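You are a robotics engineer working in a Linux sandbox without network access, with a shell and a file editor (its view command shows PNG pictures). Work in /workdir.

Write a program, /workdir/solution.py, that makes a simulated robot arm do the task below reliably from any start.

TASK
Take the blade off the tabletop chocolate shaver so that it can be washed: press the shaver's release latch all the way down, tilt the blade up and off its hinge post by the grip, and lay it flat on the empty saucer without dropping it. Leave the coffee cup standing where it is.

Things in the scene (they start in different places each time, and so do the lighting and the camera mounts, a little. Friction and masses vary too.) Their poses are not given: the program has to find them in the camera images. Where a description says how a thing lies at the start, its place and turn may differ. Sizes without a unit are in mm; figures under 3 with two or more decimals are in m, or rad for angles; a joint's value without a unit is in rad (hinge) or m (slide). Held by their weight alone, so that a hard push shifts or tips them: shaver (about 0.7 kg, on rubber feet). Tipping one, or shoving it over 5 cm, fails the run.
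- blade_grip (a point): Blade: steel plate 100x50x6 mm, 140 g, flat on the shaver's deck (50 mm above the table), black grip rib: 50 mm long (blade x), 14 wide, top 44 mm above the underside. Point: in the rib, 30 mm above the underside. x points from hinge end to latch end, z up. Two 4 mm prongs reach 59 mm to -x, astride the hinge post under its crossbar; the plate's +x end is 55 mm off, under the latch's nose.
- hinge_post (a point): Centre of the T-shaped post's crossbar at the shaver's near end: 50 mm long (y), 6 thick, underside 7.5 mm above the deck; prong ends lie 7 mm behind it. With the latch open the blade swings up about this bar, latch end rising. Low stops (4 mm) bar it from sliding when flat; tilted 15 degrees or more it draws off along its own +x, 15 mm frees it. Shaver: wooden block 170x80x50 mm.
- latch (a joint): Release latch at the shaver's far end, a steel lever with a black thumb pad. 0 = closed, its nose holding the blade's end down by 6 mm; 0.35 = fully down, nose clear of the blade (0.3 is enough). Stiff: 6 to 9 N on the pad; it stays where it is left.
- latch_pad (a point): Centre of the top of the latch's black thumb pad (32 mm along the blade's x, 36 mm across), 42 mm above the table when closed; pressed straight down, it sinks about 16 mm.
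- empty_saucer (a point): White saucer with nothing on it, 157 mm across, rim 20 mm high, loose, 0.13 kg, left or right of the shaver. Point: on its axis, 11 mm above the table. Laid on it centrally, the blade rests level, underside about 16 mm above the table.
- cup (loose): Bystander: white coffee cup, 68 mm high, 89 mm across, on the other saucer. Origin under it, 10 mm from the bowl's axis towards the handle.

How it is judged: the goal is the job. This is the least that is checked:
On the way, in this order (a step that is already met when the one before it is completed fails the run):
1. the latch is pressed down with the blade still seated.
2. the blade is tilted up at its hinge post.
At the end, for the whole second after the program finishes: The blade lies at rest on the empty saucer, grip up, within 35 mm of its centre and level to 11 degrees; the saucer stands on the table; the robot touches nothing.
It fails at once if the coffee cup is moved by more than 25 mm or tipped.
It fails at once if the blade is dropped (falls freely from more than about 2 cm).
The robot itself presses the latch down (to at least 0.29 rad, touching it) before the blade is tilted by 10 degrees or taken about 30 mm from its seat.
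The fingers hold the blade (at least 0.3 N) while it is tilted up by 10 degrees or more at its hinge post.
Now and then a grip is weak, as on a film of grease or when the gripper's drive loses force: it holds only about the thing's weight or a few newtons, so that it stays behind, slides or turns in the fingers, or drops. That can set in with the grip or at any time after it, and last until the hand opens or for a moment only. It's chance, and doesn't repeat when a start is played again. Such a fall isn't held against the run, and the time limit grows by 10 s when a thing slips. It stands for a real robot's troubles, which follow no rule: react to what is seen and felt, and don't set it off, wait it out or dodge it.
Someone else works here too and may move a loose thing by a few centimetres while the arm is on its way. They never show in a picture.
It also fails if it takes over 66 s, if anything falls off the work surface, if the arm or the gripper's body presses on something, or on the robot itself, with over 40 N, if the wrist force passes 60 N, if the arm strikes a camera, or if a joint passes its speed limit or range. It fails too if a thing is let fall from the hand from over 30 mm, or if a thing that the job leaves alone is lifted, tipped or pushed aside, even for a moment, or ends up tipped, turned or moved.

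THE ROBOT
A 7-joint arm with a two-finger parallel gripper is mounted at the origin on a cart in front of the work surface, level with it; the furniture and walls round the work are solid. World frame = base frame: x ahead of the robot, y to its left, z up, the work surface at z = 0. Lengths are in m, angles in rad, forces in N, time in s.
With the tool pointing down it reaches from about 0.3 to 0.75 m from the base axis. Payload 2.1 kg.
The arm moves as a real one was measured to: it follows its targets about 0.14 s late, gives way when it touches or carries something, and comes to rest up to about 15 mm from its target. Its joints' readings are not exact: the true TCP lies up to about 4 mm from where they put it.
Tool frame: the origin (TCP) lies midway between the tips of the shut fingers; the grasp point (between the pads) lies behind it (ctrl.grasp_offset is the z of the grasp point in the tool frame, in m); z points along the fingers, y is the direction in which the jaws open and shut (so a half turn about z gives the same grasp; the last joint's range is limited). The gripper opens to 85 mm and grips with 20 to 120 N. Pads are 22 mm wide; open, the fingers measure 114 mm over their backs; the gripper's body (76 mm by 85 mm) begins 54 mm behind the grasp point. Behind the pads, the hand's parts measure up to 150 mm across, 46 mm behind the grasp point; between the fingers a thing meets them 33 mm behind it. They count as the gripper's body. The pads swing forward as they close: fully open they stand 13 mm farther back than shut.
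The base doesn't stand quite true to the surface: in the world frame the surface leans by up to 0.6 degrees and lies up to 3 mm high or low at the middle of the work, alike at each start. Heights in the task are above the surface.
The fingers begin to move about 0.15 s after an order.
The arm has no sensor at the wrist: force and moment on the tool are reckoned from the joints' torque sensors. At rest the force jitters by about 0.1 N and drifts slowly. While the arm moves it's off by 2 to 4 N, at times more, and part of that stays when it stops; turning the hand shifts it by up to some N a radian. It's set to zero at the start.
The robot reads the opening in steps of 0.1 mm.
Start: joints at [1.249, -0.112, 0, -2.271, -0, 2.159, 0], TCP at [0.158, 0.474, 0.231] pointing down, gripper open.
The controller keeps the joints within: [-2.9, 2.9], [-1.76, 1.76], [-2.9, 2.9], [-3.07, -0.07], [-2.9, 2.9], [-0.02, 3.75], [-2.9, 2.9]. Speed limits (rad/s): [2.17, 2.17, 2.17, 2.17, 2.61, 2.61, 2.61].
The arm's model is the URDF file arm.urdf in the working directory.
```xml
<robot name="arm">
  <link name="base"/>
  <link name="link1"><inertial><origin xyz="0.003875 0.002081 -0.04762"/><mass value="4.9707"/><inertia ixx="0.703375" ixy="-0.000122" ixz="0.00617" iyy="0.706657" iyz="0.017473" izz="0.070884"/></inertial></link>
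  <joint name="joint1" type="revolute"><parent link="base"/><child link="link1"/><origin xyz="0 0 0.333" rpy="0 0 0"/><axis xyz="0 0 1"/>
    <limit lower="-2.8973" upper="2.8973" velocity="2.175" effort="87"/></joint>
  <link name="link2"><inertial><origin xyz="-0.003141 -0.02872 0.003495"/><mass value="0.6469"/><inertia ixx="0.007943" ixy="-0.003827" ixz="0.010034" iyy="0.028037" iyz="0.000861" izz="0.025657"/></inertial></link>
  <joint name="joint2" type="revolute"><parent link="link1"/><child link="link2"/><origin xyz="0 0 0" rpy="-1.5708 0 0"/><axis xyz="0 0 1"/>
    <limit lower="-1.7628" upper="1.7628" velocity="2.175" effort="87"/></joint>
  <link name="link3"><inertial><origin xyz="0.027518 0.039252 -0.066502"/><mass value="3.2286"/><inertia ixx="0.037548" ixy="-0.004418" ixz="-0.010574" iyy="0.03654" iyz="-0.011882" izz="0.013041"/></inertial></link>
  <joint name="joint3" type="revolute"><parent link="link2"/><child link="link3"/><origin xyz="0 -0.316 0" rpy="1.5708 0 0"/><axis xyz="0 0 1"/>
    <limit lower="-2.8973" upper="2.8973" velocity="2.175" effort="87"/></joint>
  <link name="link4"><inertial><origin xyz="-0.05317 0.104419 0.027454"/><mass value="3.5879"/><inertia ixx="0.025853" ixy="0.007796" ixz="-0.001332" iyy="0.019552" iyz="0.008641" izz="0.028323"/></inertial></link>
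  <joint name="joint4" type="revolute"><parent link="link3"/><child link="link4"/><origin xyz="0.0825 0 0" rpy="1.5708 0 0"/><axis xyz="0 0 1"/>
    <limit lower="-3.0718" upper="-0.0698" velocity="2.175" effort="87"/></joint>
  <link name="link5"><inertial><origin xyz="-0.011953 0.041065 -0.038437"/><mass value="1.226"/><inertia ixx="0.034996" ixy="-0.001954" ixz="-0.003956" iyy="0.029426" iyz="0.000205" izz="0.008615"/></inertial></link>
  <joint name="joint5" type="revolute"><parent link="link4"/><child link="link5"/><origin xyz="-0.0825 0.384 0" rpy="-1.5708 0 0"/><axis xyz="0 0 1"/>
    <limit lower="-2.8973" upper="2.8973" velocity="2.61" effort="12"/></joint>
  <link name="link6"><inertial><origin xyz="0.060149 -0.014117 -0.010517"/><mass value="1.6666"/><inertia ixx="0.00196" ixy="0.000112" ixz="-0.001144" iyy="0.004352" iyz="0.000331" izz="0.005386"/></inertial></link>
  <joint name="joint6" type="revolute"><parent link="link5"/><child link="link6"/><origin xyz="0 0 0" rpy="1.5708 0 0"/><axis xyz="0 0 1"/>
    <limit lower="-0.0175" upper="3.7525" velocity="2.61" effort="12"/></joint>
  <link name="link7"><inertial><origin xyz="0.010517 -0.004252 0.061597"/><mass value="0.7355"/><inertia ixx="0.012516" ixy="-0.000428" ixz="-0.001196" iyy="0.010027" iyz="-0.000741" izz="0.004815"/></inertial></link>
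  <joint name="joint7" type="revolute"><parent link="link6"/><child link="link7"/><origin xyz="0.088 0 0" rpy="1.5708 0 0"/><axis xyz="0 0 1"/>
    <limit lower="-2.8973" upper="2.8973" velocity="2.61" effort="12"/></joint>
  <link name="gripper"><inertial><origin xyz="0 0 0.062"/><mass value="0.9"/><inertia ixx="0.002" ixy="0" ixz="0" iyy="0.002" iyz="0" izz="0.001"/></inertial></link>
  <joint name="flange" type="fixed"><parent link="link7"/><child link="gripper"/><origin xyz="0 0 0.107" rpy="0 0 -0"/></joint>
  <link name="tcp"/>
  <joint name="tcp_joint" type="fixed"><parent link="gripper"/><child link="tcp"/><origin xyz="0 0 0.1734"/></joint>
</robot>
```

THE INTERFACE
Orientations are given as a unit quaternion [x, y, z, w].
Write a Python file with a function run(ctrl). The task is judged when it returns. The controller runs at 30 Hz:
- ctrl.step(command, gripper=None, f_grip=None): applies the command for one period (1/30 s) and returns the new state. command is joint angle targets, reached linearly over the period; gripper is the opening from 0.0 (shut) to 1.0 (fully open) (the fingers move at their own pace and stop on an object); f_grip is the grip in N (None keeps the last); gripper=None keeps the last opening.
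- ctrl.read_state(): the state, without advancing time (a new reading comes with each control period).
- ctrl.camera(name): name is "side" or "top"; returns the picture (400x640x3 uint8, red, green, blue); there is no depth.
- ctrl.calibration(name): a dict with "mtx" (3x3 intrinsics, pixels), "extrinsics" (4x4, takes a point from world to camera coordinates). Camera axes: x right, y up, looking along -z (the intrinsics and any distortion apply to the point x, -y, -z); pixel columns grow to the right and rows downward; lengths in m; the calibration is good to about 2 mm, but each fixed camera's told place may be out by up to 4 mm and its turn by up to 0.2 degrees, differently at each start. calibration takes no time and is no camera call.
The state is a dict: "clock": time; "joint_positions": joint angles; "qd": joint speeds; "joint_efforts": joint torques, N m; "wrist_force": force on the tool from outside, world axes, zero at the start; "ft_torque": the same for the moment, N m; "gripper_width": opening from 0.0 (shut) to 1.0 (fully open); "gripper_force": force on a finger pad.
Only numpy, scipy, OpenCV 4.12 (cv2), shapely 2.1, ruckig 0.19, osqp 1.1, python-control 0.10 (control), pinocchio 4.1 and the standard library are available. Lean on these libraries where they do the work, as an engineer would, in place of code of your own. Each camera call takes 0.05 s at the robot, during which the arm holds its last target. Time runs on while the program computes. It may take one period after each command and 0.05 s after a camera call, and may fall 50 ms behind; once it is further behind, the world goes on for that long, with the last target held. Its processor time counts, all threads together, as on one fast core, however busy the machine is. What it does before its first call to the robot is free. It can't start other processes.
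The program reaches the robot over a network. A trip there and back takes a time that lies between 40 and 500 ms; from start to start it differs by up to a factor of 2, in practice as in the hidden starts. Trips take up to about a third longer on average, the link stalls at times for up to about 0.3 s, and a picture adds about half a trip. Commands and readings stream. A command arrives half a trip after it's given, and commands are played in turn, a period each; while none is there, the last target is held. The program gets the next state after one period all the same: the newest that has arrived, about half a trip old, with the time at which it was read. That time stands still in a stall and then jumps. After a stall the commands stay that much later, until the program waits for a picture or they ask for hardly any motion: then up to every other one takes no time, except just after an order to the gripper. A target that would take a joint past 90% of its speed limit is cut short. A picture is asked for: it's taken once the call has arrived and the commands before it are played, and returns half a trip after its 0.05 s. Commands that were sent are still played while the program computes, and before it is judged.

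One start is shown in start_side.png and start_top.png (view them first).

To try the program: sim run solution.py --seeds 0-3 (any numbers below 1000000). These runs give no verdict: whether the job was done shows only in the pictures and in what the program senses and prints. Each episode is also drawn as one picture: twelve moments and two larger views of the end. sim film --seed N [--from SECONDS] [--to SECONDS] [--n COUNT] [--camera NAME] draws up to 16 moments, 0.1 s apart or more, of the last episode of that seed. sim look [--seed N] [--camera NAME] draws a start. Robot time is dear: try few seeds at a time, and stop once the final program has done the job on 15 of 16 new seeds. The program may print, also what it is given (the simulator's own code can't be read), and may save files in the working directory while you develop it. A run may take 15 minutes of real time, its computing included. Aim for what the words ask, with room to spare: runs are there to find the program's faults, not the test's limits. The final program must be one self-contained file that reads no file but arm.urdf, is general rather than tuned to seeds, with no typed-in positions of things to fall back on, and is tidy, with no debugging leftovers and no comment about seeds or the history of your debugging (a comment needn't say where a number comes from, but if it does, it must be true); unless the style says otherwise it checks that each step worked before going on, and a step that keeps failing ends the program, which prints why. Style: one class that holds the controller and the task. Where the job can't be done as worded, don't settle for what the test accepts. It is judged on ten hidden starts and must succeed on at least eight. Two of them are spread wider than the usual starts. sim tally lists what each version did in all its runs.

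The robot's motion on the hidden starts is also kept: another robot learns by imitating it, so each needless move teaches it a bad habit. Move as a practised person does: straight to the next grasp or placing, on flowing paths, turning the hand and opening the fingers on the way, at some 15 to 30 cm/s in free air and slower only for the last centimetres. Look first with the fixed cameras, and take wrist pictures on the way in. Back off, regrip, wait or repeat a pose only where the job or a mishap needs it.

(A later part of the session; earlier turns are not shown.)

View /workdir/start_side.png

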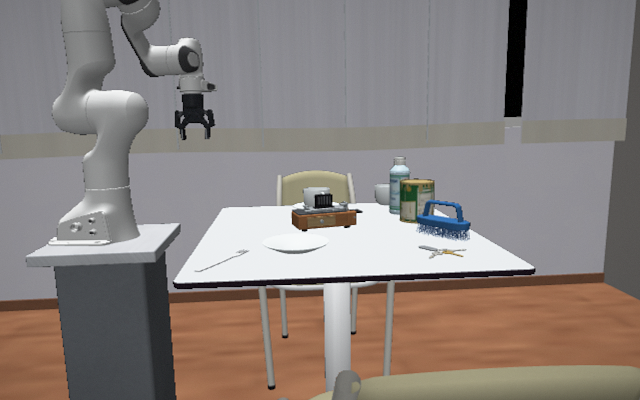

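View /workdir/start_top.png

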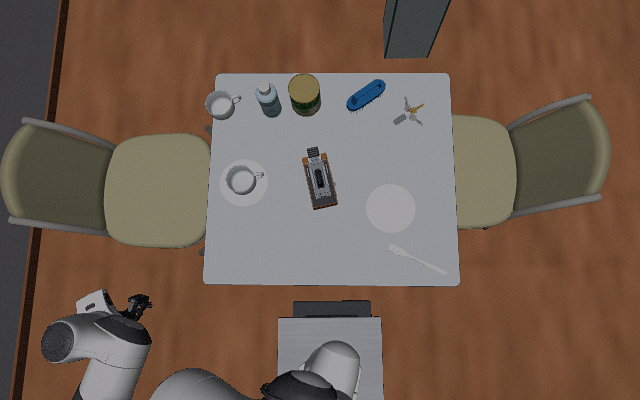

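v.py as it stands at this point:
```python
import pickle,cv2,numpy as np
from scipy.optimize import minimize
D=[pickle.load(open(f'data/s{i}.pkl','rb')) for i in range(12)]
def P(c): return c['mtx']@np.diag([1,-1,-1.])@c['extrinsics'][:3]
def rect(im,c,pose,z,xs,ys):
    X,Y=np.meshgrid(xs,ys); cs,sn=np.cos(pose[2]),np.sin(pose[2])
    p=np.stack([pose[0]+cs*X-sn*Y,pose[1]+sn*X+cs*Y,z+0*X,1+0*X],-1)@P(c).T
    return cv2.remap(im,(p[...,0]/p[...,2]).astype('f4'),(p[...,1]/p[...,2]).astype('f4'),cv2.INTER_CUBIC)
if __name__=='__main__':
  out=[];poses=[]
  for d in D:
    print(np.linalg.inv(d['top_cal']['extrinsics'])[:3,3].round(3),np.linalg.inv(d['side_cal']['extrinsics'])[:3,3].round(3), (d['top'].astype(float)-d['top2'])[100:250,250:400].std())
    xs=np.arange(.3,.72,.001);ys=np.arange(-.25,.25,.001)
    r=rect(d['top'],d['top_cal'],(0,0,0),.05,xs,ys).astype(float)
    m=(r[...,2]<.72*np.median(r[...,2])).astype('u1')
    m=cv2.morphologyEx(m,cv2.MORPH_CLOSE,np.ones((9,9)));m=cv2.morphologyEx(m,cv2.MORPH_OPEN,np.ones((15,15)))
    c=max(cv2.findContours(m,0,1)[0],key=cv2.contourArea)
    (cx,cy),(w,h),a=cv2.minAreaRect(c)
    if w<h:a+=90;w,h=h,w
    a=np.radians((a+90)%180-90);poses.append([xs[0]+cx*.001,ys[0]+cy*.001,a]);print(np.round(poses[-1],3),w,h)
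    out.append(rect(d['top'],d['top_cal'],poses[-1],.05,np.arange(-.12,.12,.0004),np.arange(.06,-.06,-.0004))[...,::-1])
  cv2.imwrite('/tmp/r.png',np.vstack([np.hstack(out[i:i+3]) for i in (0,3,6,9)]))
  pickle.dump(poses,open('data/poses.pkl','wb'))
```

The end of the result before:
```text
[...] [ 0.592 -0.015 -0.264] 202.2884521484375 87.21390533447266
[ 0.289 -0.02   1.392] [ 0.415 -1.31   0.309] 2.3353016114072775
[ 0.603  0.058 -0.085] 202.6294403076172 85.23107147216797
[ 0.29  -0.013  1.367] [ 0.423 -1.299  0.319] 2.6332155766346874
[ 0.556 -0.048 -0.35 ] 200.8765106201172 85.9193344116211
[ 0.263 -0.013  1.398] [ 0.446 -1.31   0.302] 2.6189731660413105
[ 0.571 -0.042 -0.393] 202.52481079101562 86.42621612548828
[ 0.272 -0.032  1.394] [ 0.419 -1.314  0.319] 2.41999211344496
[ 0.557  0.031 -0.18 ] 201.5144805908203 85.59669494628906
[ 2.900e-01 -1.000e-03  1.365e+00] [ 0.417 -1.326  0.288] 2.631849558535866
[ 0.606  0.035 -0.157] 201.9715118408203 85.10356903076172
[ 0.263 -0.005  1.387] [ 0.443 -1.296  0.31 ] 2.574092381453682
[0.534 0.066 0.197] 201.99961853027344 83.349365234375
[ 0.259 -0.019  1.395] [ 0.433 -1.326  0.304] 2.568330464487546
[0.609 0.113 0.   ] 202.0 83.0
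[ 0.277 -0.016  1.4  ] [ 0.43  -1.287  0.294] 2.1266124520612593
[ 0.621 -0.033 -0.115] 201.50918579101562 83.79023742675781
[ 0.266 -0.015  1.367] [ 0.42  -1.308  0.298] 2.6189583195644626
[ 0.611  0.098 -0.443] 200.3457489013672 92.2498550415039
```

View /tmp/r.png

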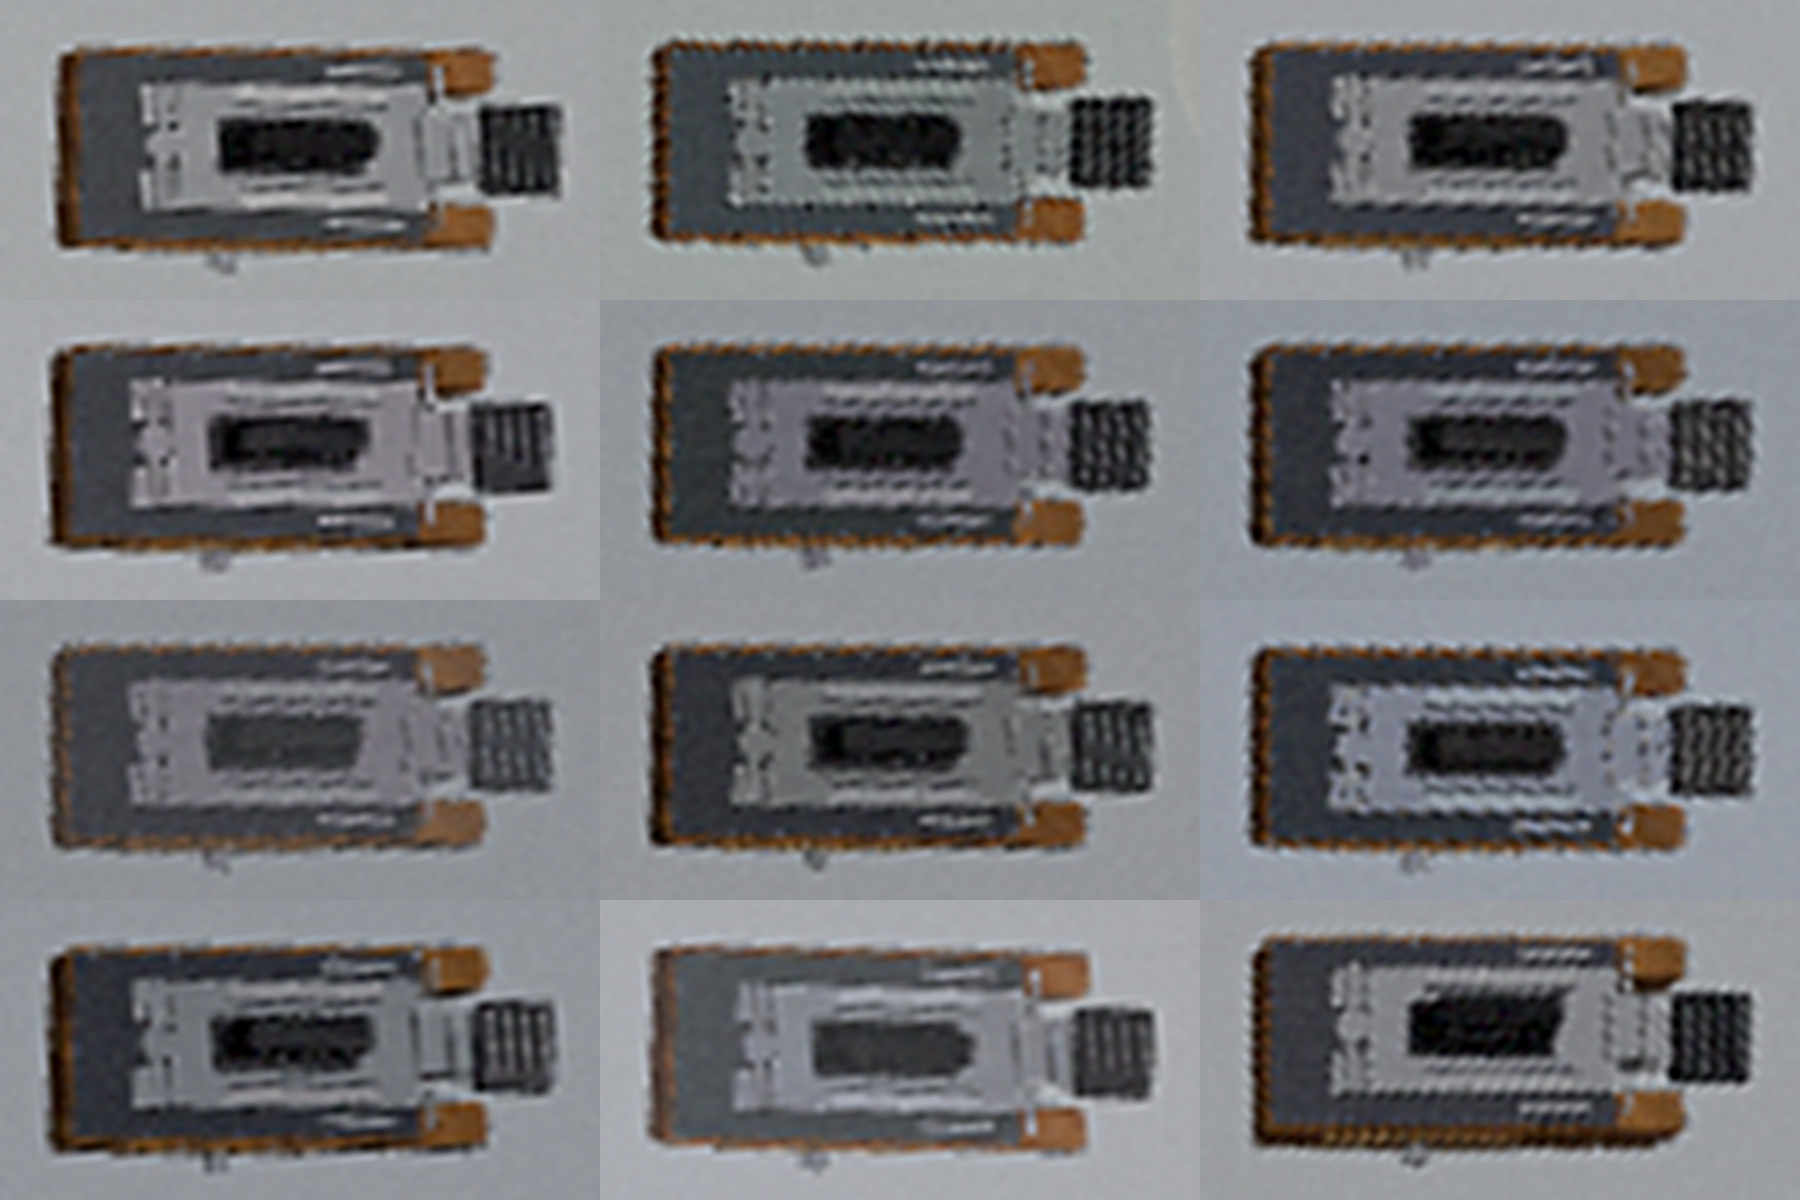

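```bash
cd /workdir; cat > fit0.py <<'E'
from v import *
import time
from scipy.optimize import least_squares
poses=pickle.load(open('data/poses.pkl','rb'))
FACES=[((0,1,3,2),(-1,0,0)),((4,5,7,6),(1,0,0)),((0,1,5,4),(0,-1,0)),((2,3,7,6),(0,1,0)),((1,3,7,5),(0,0,1))]
names='deck0 deck1 deckw slot0 slotw grip pad latch1 skx sky'.split()
g0=np.array([-82,62,37,62,22,0,97,78,28,11.])
def parts(g):
    d0,d1,dw,s0,sw,gx,px,l1,skx,sky=g
    return [(0,(px-16,px+16,-18,18,36,42)),(1,(s0,85,sw,40,6,49)),(1,(s0,85,-40,-sw,6,49)),(1,(-85,s0,-40,40,6,49)),(2,(d0,d1,-dw,dw,49,50)),
     (3,(gx-59,gx+55,-25,25,50,56)),(4,(gx+49,l1,-16,16,56,64)),(5,(gx-skx,gx+skx,-sky,sky,56,59)),(5,(gx-25,gx+25,-7,7,59,94))]
S=6
def render(ps,pose,c,box):
    x0,y0,w,h=box; lab=np.zeros((h*S,w*S),'u1'); cs,sn=np.cos(pose[2]),np.sin(pose[2])
    T=np.array([[cs,-sn,0,pose[0]],[sn,cs,0,pose[1]],[0,0,1,0],[0,0,0,1]]); M=P(c)@T
    eye=(np.linalg.inv(T)@np.linalg.inv(c['extrinsics'])[:,3])[:3]
    for k,b in ps:
        V=np.array([(x,y,z,1000) for x in b[:2] for y in b[2:4] for z in b[4:]])/1000
        p=V@M.T;p=((p[:,:2]/p[:,2:]-(x0,y0)+.5)*S-.5)*16
        for f,n in FACES:
            if np.dot(eye-V[f[0],:3],n)>0: cv2.fillConvexPoly(lab,p[list(f)].round().astype('i4'),1+2*k+(n[2]==0),8,4)
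    return np.stack([cv2.GaussianBlur(cv2.resize((lab==k).astype('f4'),(w,h),interpolation=cv2.INTER_AREA),(0,0),.7).ravel() for k in range(13)],1)
def res(d,pose,g,box,show=False):
    A=render(parts(g),pose,d['top_cal'],box);x0,y0,w,h=box
    y=cv2.GaussianBlur(d['top'].astype('f4'),(0,0),.6)[y0:y0+h,x0:x0+w].reshape(-1,3)
    m=cv2.dilate((A[:,0]<.99).reshape(h,w).astype('u1'),np.ones((3,3))).ravel() if show else None
    col=np.linalg.solve(A.T@A+1e-2*np.eye(13),A.T@y)
    if show: return (A@col).reshape(h,w,3),y.reshape(h,w,3),col
    return np.clip(A@col-y,-40,40).ravel()
def gn(f,x,st,n=5):
    for _ in range(n):
        r=f(x);J=np.stack([(f(x+e)-f(x-e))/2 for e in np.diag(st)],1);x=x-np.linalg.lstsq(J,r,rcond=None)[0]*st
    return x
boxes=[]
for d,p in zip(D,poses):
    u=P(d['top_cal'])@[p[0],p[1],.05,1];boxes.append((int(u[0]/u[2])-28,int(u[1]/u[2])-40,56,80))
poses=[np.array([p[0]-.013*np.cos(p[2]),p[1]-.013*np.sin(p[2]),p[2]]) for p in poses]
g=g0
for it in range(3):
    poses=[gn(lambda x:res(d,x,g,b),p,np.array([.001,.001,.015])) for d,p,b in zip(D,poses,boxes)]
    g=gn(lambda g:np.concatenate([res(d,p,g,b) for d,p,b in zip(D,poses,boxes)]),g,np.ones(len(g)),2)
    print(dict(zip(names,g.round(1))))
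print(np.round(poses,4));pickle.dump(poses,open('data/poses2.pkl','wb'))
o=[];C=[]
for d,p,b in zip(D,poses,boxes):
    a,y,col=res(d,p,g,b,True);o.append(np.hstack([a,y]));C.append(col/col[0])
print(np.median(C,0).round(2))
cv2.imwrite('/tmp/r.png',cv2.resize(np.vstack([np.hstack(o[i:i+4]) for i in (0,4,8)])[...,::-1],None,fx=4,fy=4,interpolation=cv2.INTER_CUBIC))
o=[]
for d,p in zip(D,poses):
    X,Z=np.meshgrid(np.arange(-.12,.13,.0004),np.arange(.11,-.02,-.0004));cs,sn=np.cos(p[2]),np.sin(p[2])
    u=np.stack([p[0]+cs*X,p[1]+sn*X,Z,1+0*X],-1)@P(d['side_cal']).T
    im=cv2.remap(d['side'],(u[...,0]/u[...,2]).astype('f4'),(u[...,1]/u[...,2]).astype('f4'),cv2.INTER_CUBIC)[...,::-1].copy()
    for x,z in [(-25,94),(25,94),(97,42),(-52,60.5),(55,56)]: cv2.circle(im,(int((x+120)/.4),int((110-z)/.4)),2,(0,0,255),-1)
    o.append(im)
cv2.imwrite('/tmp/r2.png',np.vstack([np.hstack(o[i:i+3]) for i in (0,3,6,9)]))
E
python3 fit0.py
```

View /tmp/r.png

View /tmp/r2.png

```text
{'deck0': np.float64(-84.3), 'deck1': np.float64(60.7), 'deckw': np.float64(37.0), 'slot0': np.float64(66.1), 'slotw': np.float64(22.5), 'grip': np.float64(2.0), 'pad': np.float64(97.5), 'latch1': np.float64(74.8), 'skx': np.float64(27.6), 'sky': np.float64(10.7)}
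{'deck0': np.float64(-85.2), 'deck1': np.float64(59.6), 'deckw': np.float64(37.4), 'slot0': np.float64(61.0), 'slotw': np.float64(22.4), 'grip': np.float64(2.1), 'pad': np.float64(97.4), 'latch1': np.float64(74.1), 'skx': np.float64(27.9), 'sky': np.float64(10.8)}
{'deck0': np.float64(-85.9), 'deck1': np.float64(58.6), 'deckw': np.float64(37.4), 'slot0': np.float64(59.8), 'slotw': np.float64(22.4), 'grip': np.float64(1.7), 'pad': np.float64(97.0), 'latch1': np.float64(73.4), 'skx': np.float64(27.8), 'sky': np.float64(10.8)}
[[ 0.6145  0.0441 -0.0851]
 [ 0.476   0.1516  0.5206]
 [ 0.5828 -0.0096 -0.2707]
 [ 0.5924  0.0609 -0.0871]
 [ 0.5451 -0.0415 -0.3516]
 [ 0.5611 -0.0356 -0.3913]
 [ 0.5464  0.0354 -0.1762]
 [ 0.5951  0.0387 -0.1587]
 [ 0.5224  0.0641  0.1921]
 [ 0.5991  0.1153  0.0041]
 [ 0.6108 -0.0311 -0.1321]
 [ 0.6041  0.1086 -0.4402]]
[[ 1.    1.    1.  ]
 [ 0.31  0.31  0.31]
 [ 1.1   1.12  1.16]
 [ 0.71  0.47  0.26]
 [ 0.71  0.67  0.65]
 [ 0.38  0.37  0.39]
 [-2.07 -4.74 -6.84]
 [ 0.77  0.76  0.78]
 [-0.24 -0.17 -0.1 ]
 [ 0.75  0.73  0.74]
 [ 0.65  0.63  0.66]
 [ 0.21  0.19  0.2 ]
 [ 0.07  0.06  0.06]]
[ WARN:0@10.372] global loadsave.cpp:1063 imwrite_ Unsupported depth image for selected encoder is fallbacked to CV_8U.
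```

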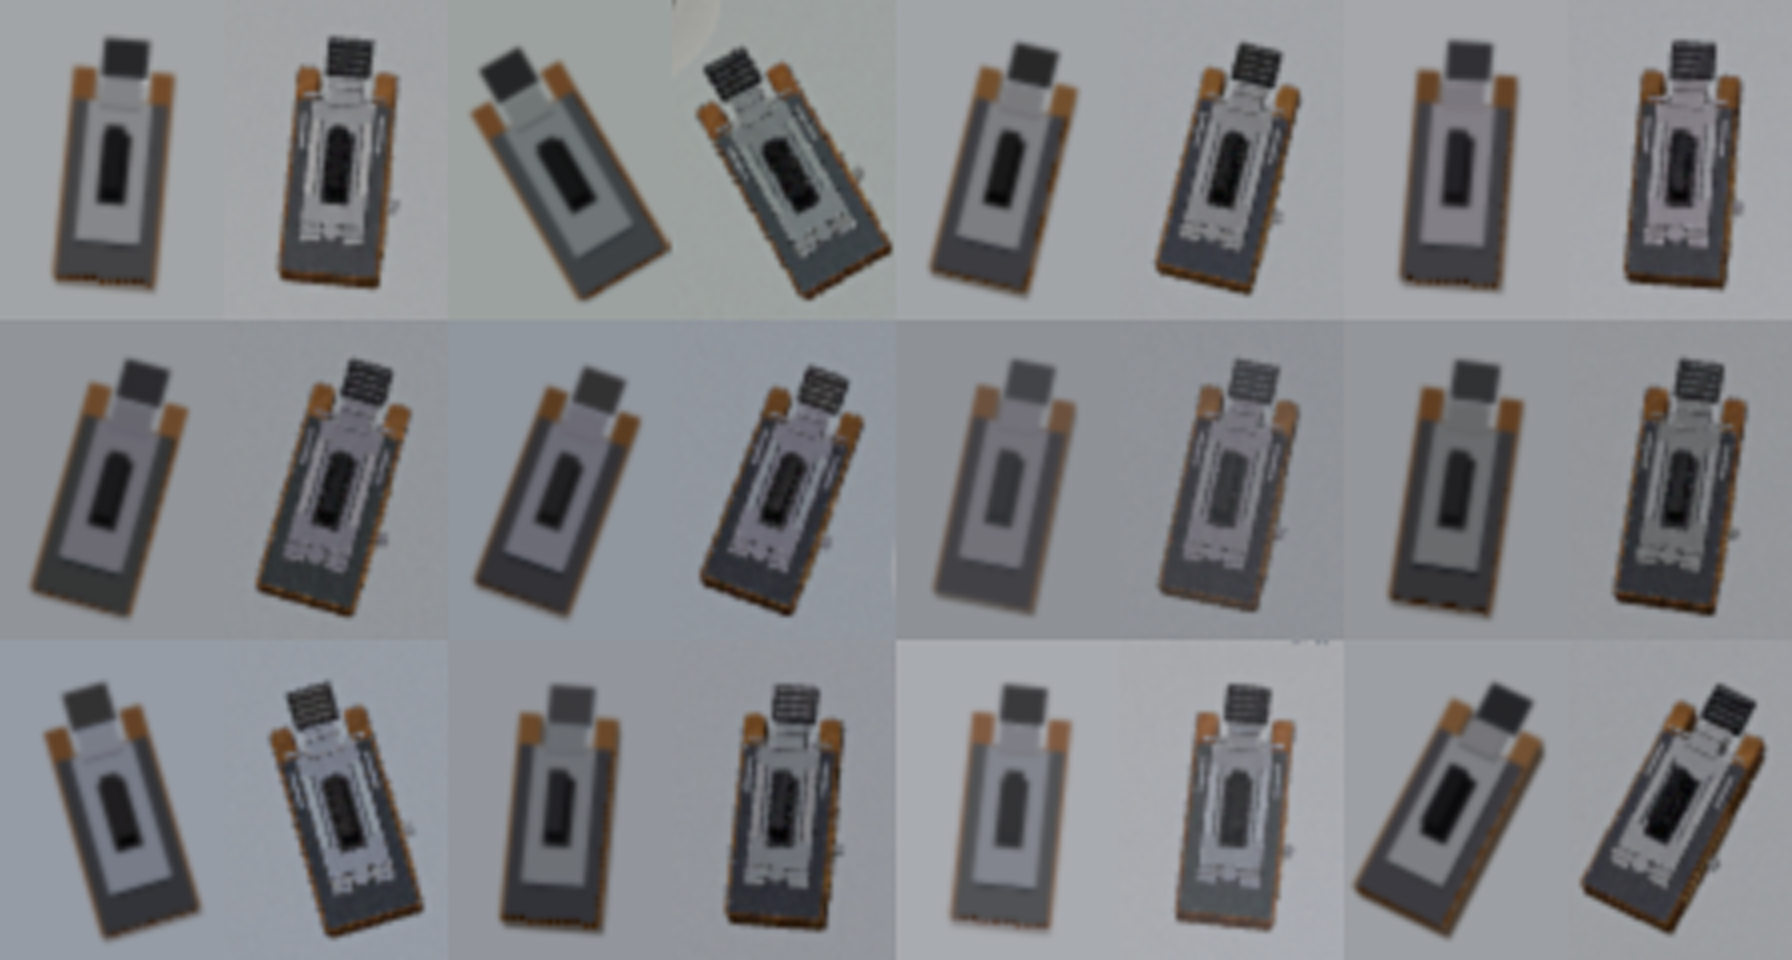

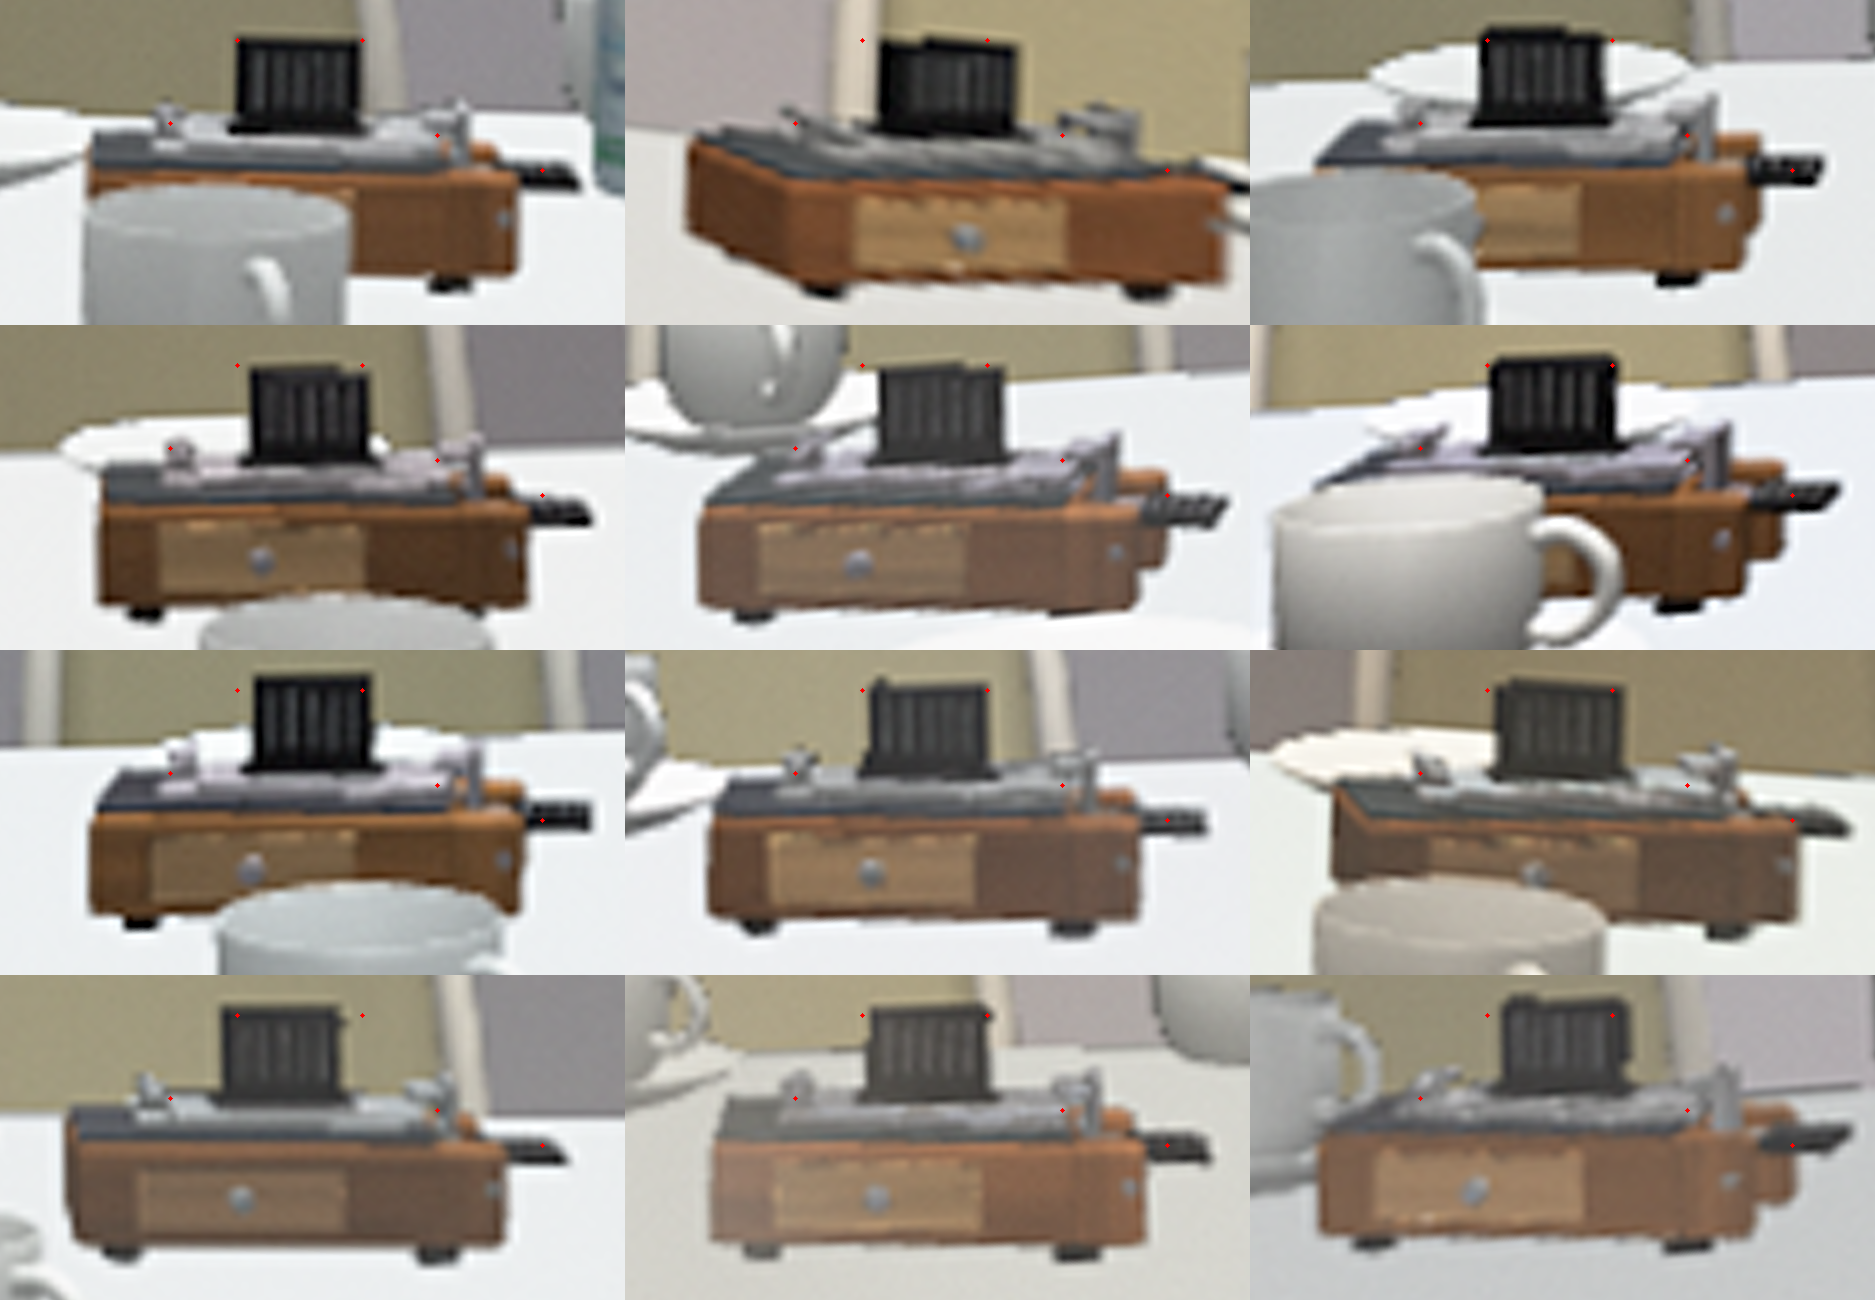

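```bash
cd /workdir; cat > exp1.py <<'E'
import numpy as np, pinocchio as pin, pickle
from scipy.spatial.transform import Rotation as R
m=pin.buildModelFromUrdf('arm.urdf');dd=m.createData();F=m.getFrameId('tcp')
def fk(q):
    pin.framesForwardKinematics(m,dd,q);return dd.oMf[F].copy()
def ik(q,p,Rm):
    q=q.copy()
    for _ in range(3):
        T=fk(q);J=pin.computeFrameJacobian(m,dd,q,F,pin.LOCAL_WORLD_ALIGNED)
        e=np.r_[p-T.translation,pin.log3(Rm@T.rotation.T)];Ji=np.linalg.pinv(J)
        z=np.zeros(7);z[2]=-.1*q[2];q+=Ji@e+z-Ji@J@z
    return q
def down(y): return R.from_euler('xyz',[np.pi,0,y]).as_matrix()
def run(ctrl):
    L=[];pics=[];s=ctrl.read_state();q=s['joint_positions'].copy();T=fk(q);p=T.translation.copy();yaw=np.arctan2(T.rotation[1,0],T.rotation[0,0])
    def go(p1,y1,t,g=None,stop=None,lin=False):
        nonlocal q,p,yaw,s
        p0,y0=p.copy(),yaw;n=int(t*30)
        for i in range(1,n+1):
            u=i/n;u=u if lin else u**3*(10-15*u+6*u*u);p=p0+(np.array(p1)-p0)*u;yaw=y0+(y1-y0)*u;q=ik(q,p,down(yaw))
            s=ctrl.step(q,gripper=g);L.append((q.copy(),p.copy(),s))
            if stop and stop(s):break
    def pic(): pics.append((len(L),ctrl.camera('side'),ctrl.camera('top')))
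    c=np.array([.5951,.0387]);a=-.1587;ex=np.array([np.cos(a),np.sin(a)]);pad=c+.102*ex
    go([*pad,.14],a,3.2,0.);go(p,a,1);go([*pad,.07],a,1);go(p,a,1);pic()
    f0=s['wrist_force'][2]
    go([*pad,-.01],a,4,stop=lambda s:s['wrist_force'][2]-f0>14,lin=True);go(p,a,.5);pic()
    go([*pad,.13],a,1.2);go([*c,.13],a,1,.55);go(p,a,.7);pic();go([*c,.068],a,1);go(p,a,.7);pic()
    go([*c,.14],a,1);go([.56,-.27,.14],a,1.8);go(p,a,.7);go([.56,-.27,.06],a,1.);go(p,a,.7);pic()
    pickle.dump((L,pics),open('data/exp1.pkl','wb'))
E
sim run exp1.py --seeds 7; cat > p1.py <<'E'
from exp1 import *
import matplotlib; matplotlib.use('Agg'); import matplotlib.pyplot as plt,cv2
L,pics=pickle.load(open('data/exp1.pkl','rb'))
qc=np.array([l[0] for l in L]);pc=np.array([l[1] for l in L]);qm=np.array([l[2]['joint_positions'] for l in L]);pm=np.array([fk(q).translation for q in qm]);f=np.array([l[2]['wrist_force'] for l in L])
fig,ax=plt.subplots(5,1,figsize=(18,14),sharex=True);k=7
ax[0].plot(pc[:,2]);ax[0].plot(pm[:,2]);ax[1].plot((pm[k:]-pc[:-k])*1000);ax[2].plot(qm[k:]-qc[:-k]);ax[2].legend(range(1,8));ax[3].plot(f);ax[4].plot([l[2]['gripper_width'] for l in L])
for a in ax:a.grid()
plt.tight_layout();plt.savefig('/tmp/p.png')
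cv2.imwrite('/tmp/r.png',np.vstack([np.hstack([cv2.resize(p[1][130:280,230:430,::-1],None,fx=2,fy=2,interpolation=2) for p in pics]),np.hstack([cv2.resize(p[2][90:240,220:420,::-1],None,fx=2,fy=2,interpolation=2) for p in pics])]))
print([p[0] for p in pics])
E
python3 p1.py; ls pics
```

View /tmp/p.png

View /tmp/r.png

```text
seed 7: ran (23.27 s)
  peaks (forces smoothed over 0.04 s; joint_speed as a share of its limit): {'wrist_N': 14.74, 'joint_speed': 0.37}
seed 7 drawn, picture: /workdir/pics/film_15_7.png
1 run
[186, 309, 396, 447, 603]
film_15_7.png
look_1.png
look_2.png
```

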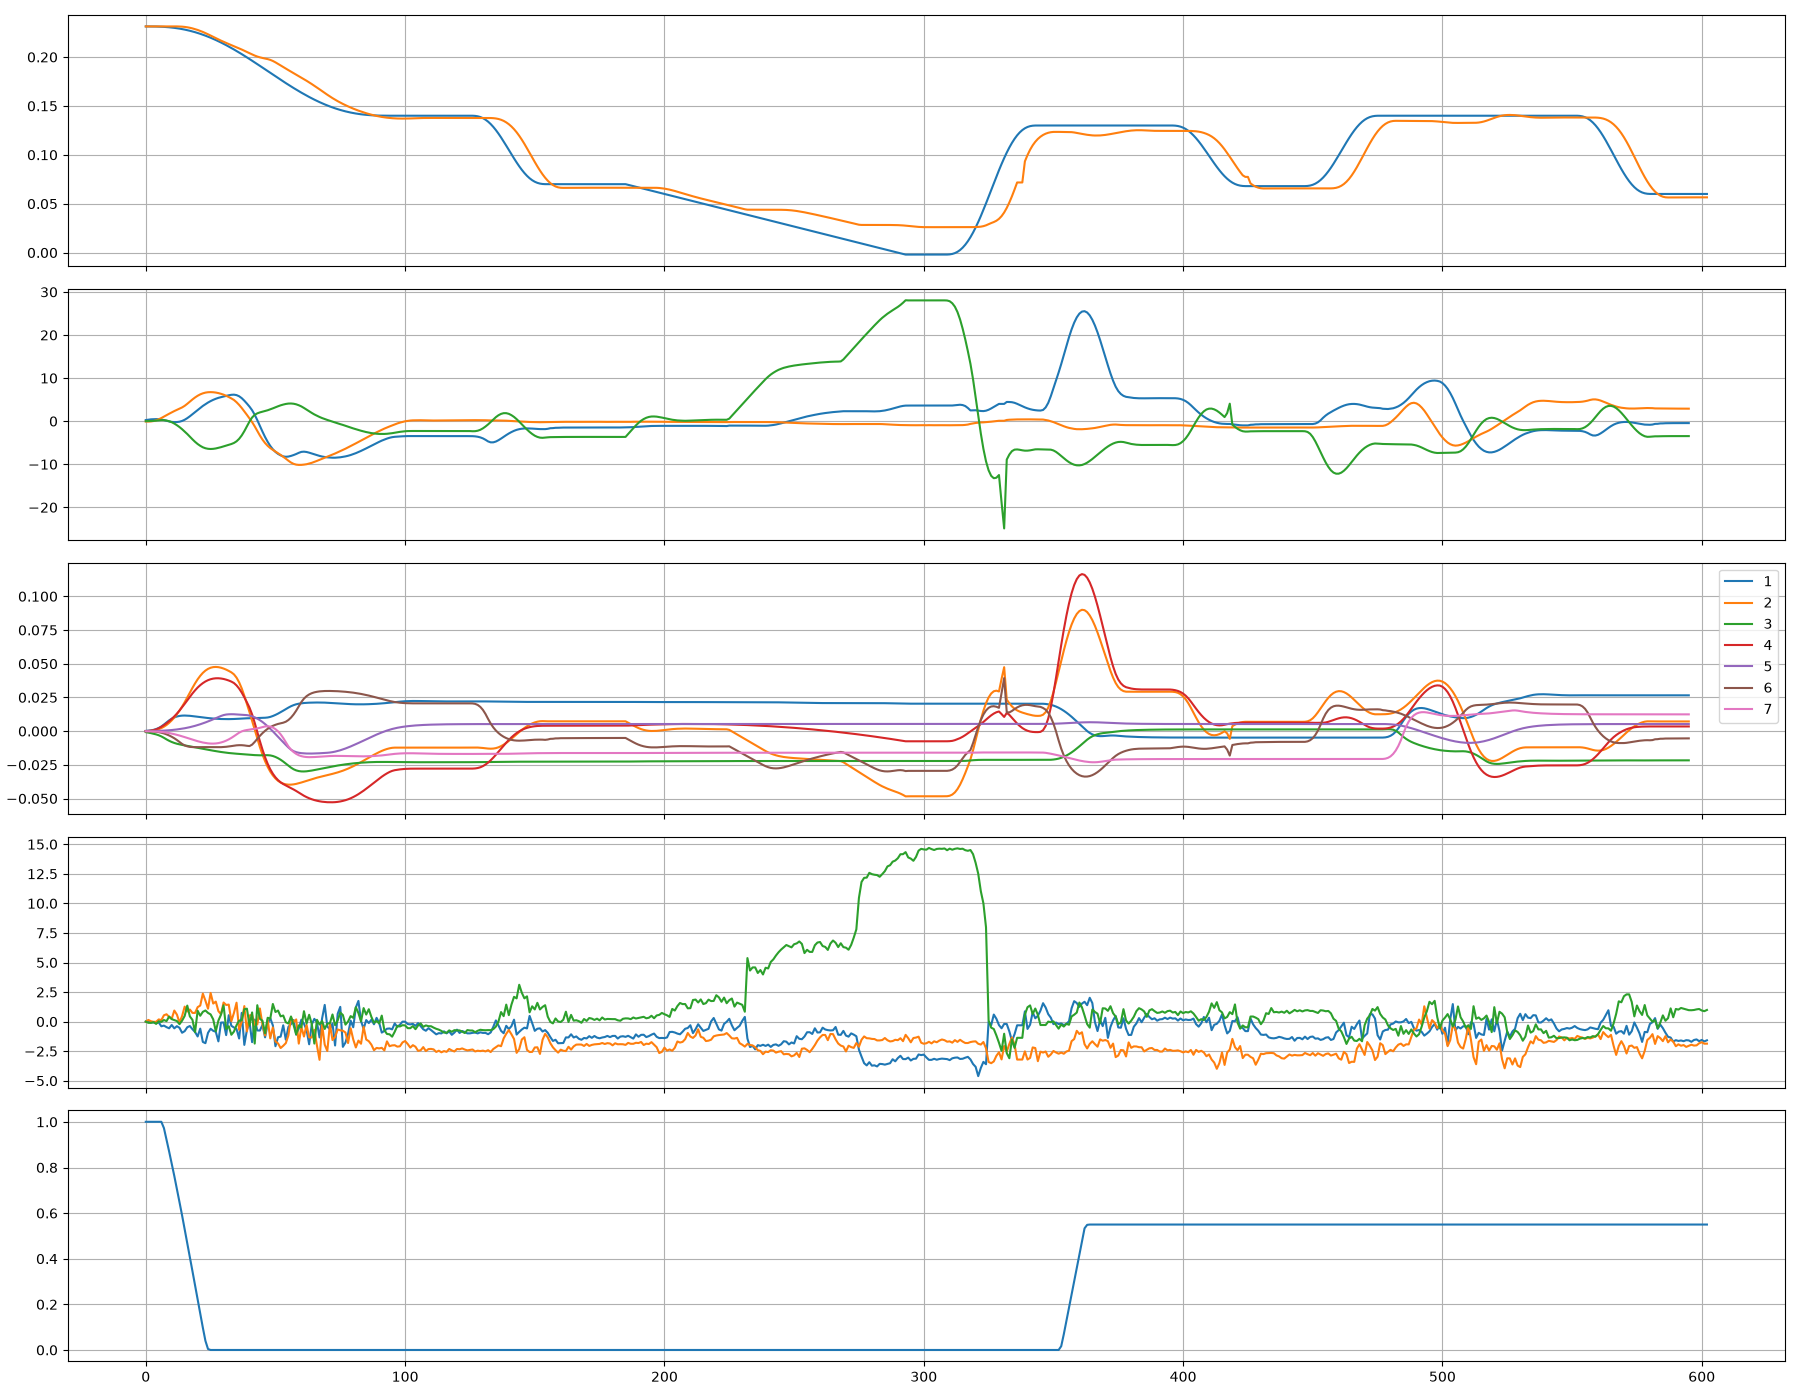

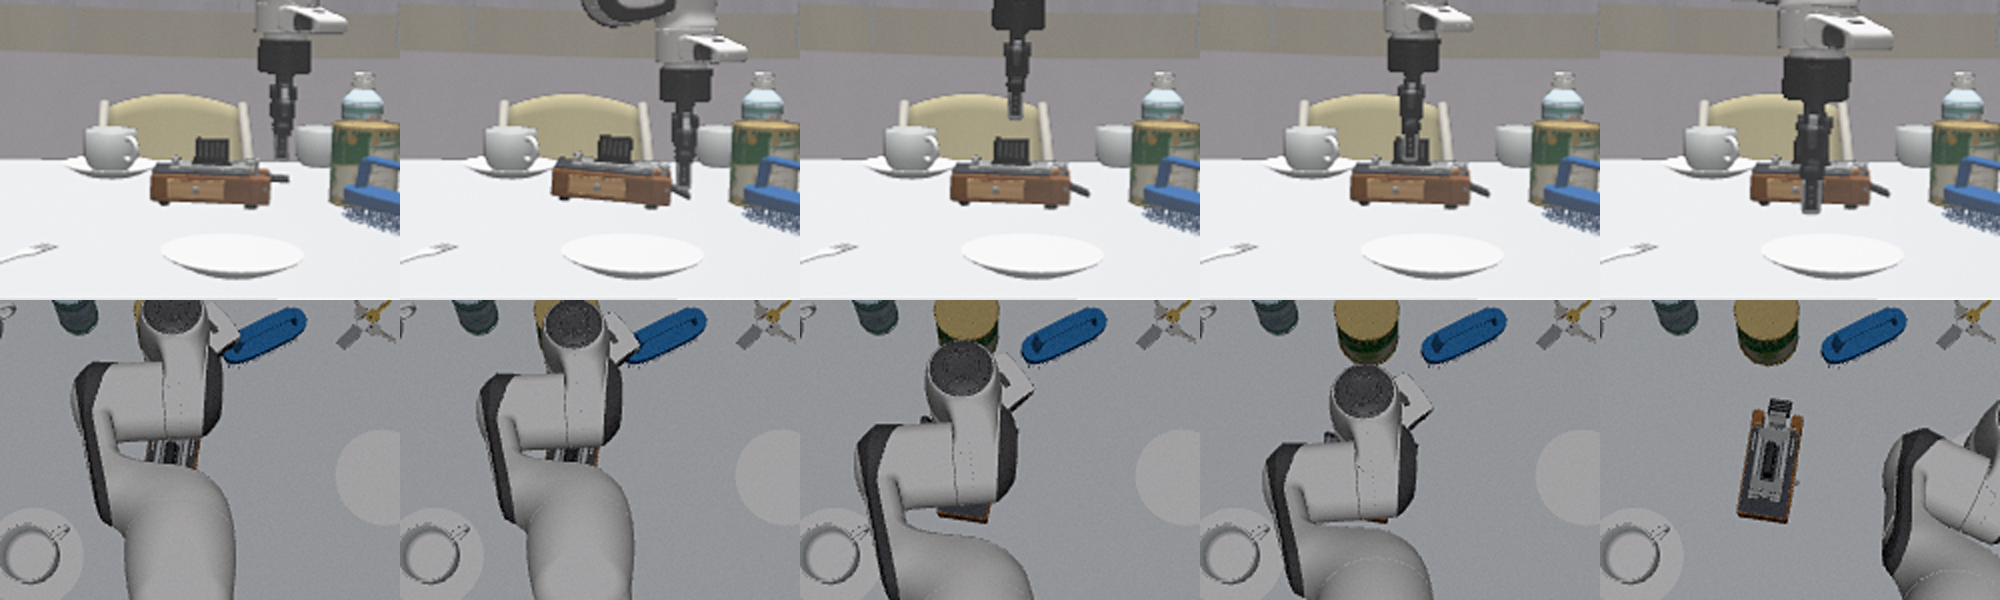

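```bash
cd /workdir; cat > id.py <<'E'
from exp1 import *
from scipy.optimize import least_squares
from scipy.signal import savgol_filter
L,pics=pickle.load(open('data/exp1.pkl','rb'))
qc=np.array([l[0] for l in L]);S=[l[2] for l in L];t=np.array([s['clock'] for s in S]);qm=np.array([s['joint_positions'] for s in S]);qd=np.array([s['qd'] for s in S]);tau=np.array([s['joint_efforts'] for s in S])
print(np.round(np.diff(t)*30,2)[np.r_[0:8,180:195,305:345]]); print(t[:3])
qdd=savgol_filter(qd,7,2,deriv=1,delta=1/30,axis=0)
idx=np.r_[8:184,195:228,350:394,402:415,455:600]
Js=np.array([pin.computeFrameJacobian(m,dd,q,m.getFrameId('gripper'),pin.LOCAL_WORLD_ALIGNED) for q in qm])
dyn=np.array([pin.rnea(m,dd,q,v,a)-pin.computeGeneralizedGravity(m,dd,q) for q,v,a in zip(qm,qd,qdd)])
def mats(x):
    K=np.einsum('nai,a,naj->nij',Js,np.repeat(x[0:2],3),Js)+np.diag(x[2:9]);Dm=np.einsum('nai,a,naj->nij',Js,np.repeat(x[9:11],3),Js)+np.diag(x[11:18]);return K,Dm
x0=np.r_[400,15,40,30,50,25,35,25,10,37,2,4,6,5,5,3,2,1.]
import matplotlib; matplotlib.use('Agg'); import matplotlib.pyplot as plt
def tq(x,d):
    K,Dm=mats(x);n=np.arange(len(t));qcd=np.stack([np.interp(n-d,n,c) for c in qc.T],1)
    return np.einsum('nij,nj->ni',K,qcd-qm)-np.einsum('nij,nj->ni',Dm,qd)-dyn
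w=(abs(qd)>.02)
def r(y): return (((tq(y[:18]*x0,y[18])-y[19:26]*np.sign(qd)-y[26:33]-y[33:40]*qdd)*w)[idx]).ravel()
y0=np.r_[np.ones(18),3,np.ones(7)*.5,np.zeros(14)]
o=least_squares(lambda y:np.r_[r(y),(y[:18]-1)*2,y[26:]*.3],y0,loss='soft_l1',f_scale=.2);y=o.x
np.set_printoptions(precision=2,suppress=True);print(y[:18]*x0,y[18],y[19:26],y[26:33],y[33:],r(y).std())
fig,ax=plt.subplots(2,4,figsize=(18,9));T=tq(y[:18]*x0,y[18])-y[33:40]*qdd
for j in range(7): ax.flat[j].plot(qd[idx,j],T[idx,j],'.');ax.flat[j].grid()
plt.tight_layout();plt.savefig('/tmp/p.png')
E
python3 id.py
```

View /tmp/p.png

```text
[ 0.75  1.    1.    1.    1.    1.    1.    1.    1.    1.    1.    1.
  1.   12.    1.    1.    1.    1.    1.    1.    1.    1.    1.    1.
  1.    1.   12.    1.    1.    1.    1.    1.    1.    1.    1.    1.
  1.    1.    1.    1.    1.    1.    1.    1.    1.    1.    1.    1.
  1.    1.    1.    1.    1.    1.    0.    0.    3.    1.    1.    1.
  1.    1.    1.  ]
[0.     0.025  0.0583]
[290.46  17.81  28.23  11.77  46.56   9.1   34.98  18.16   7.44  33.57
   2.48   4.08   3.11   4.99   2.87   3.     1.95   1.05] 2.593147604779108 [0.87 0.91 0.39 0.45 1.08 0.31 0.37] [-0.36 -0.9   0.26  0.35 -0.    0.03  0.08] [-0.1  -0.05  0.53  0.19  0.1   0.08  0.07] 0.06063228074216557
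```

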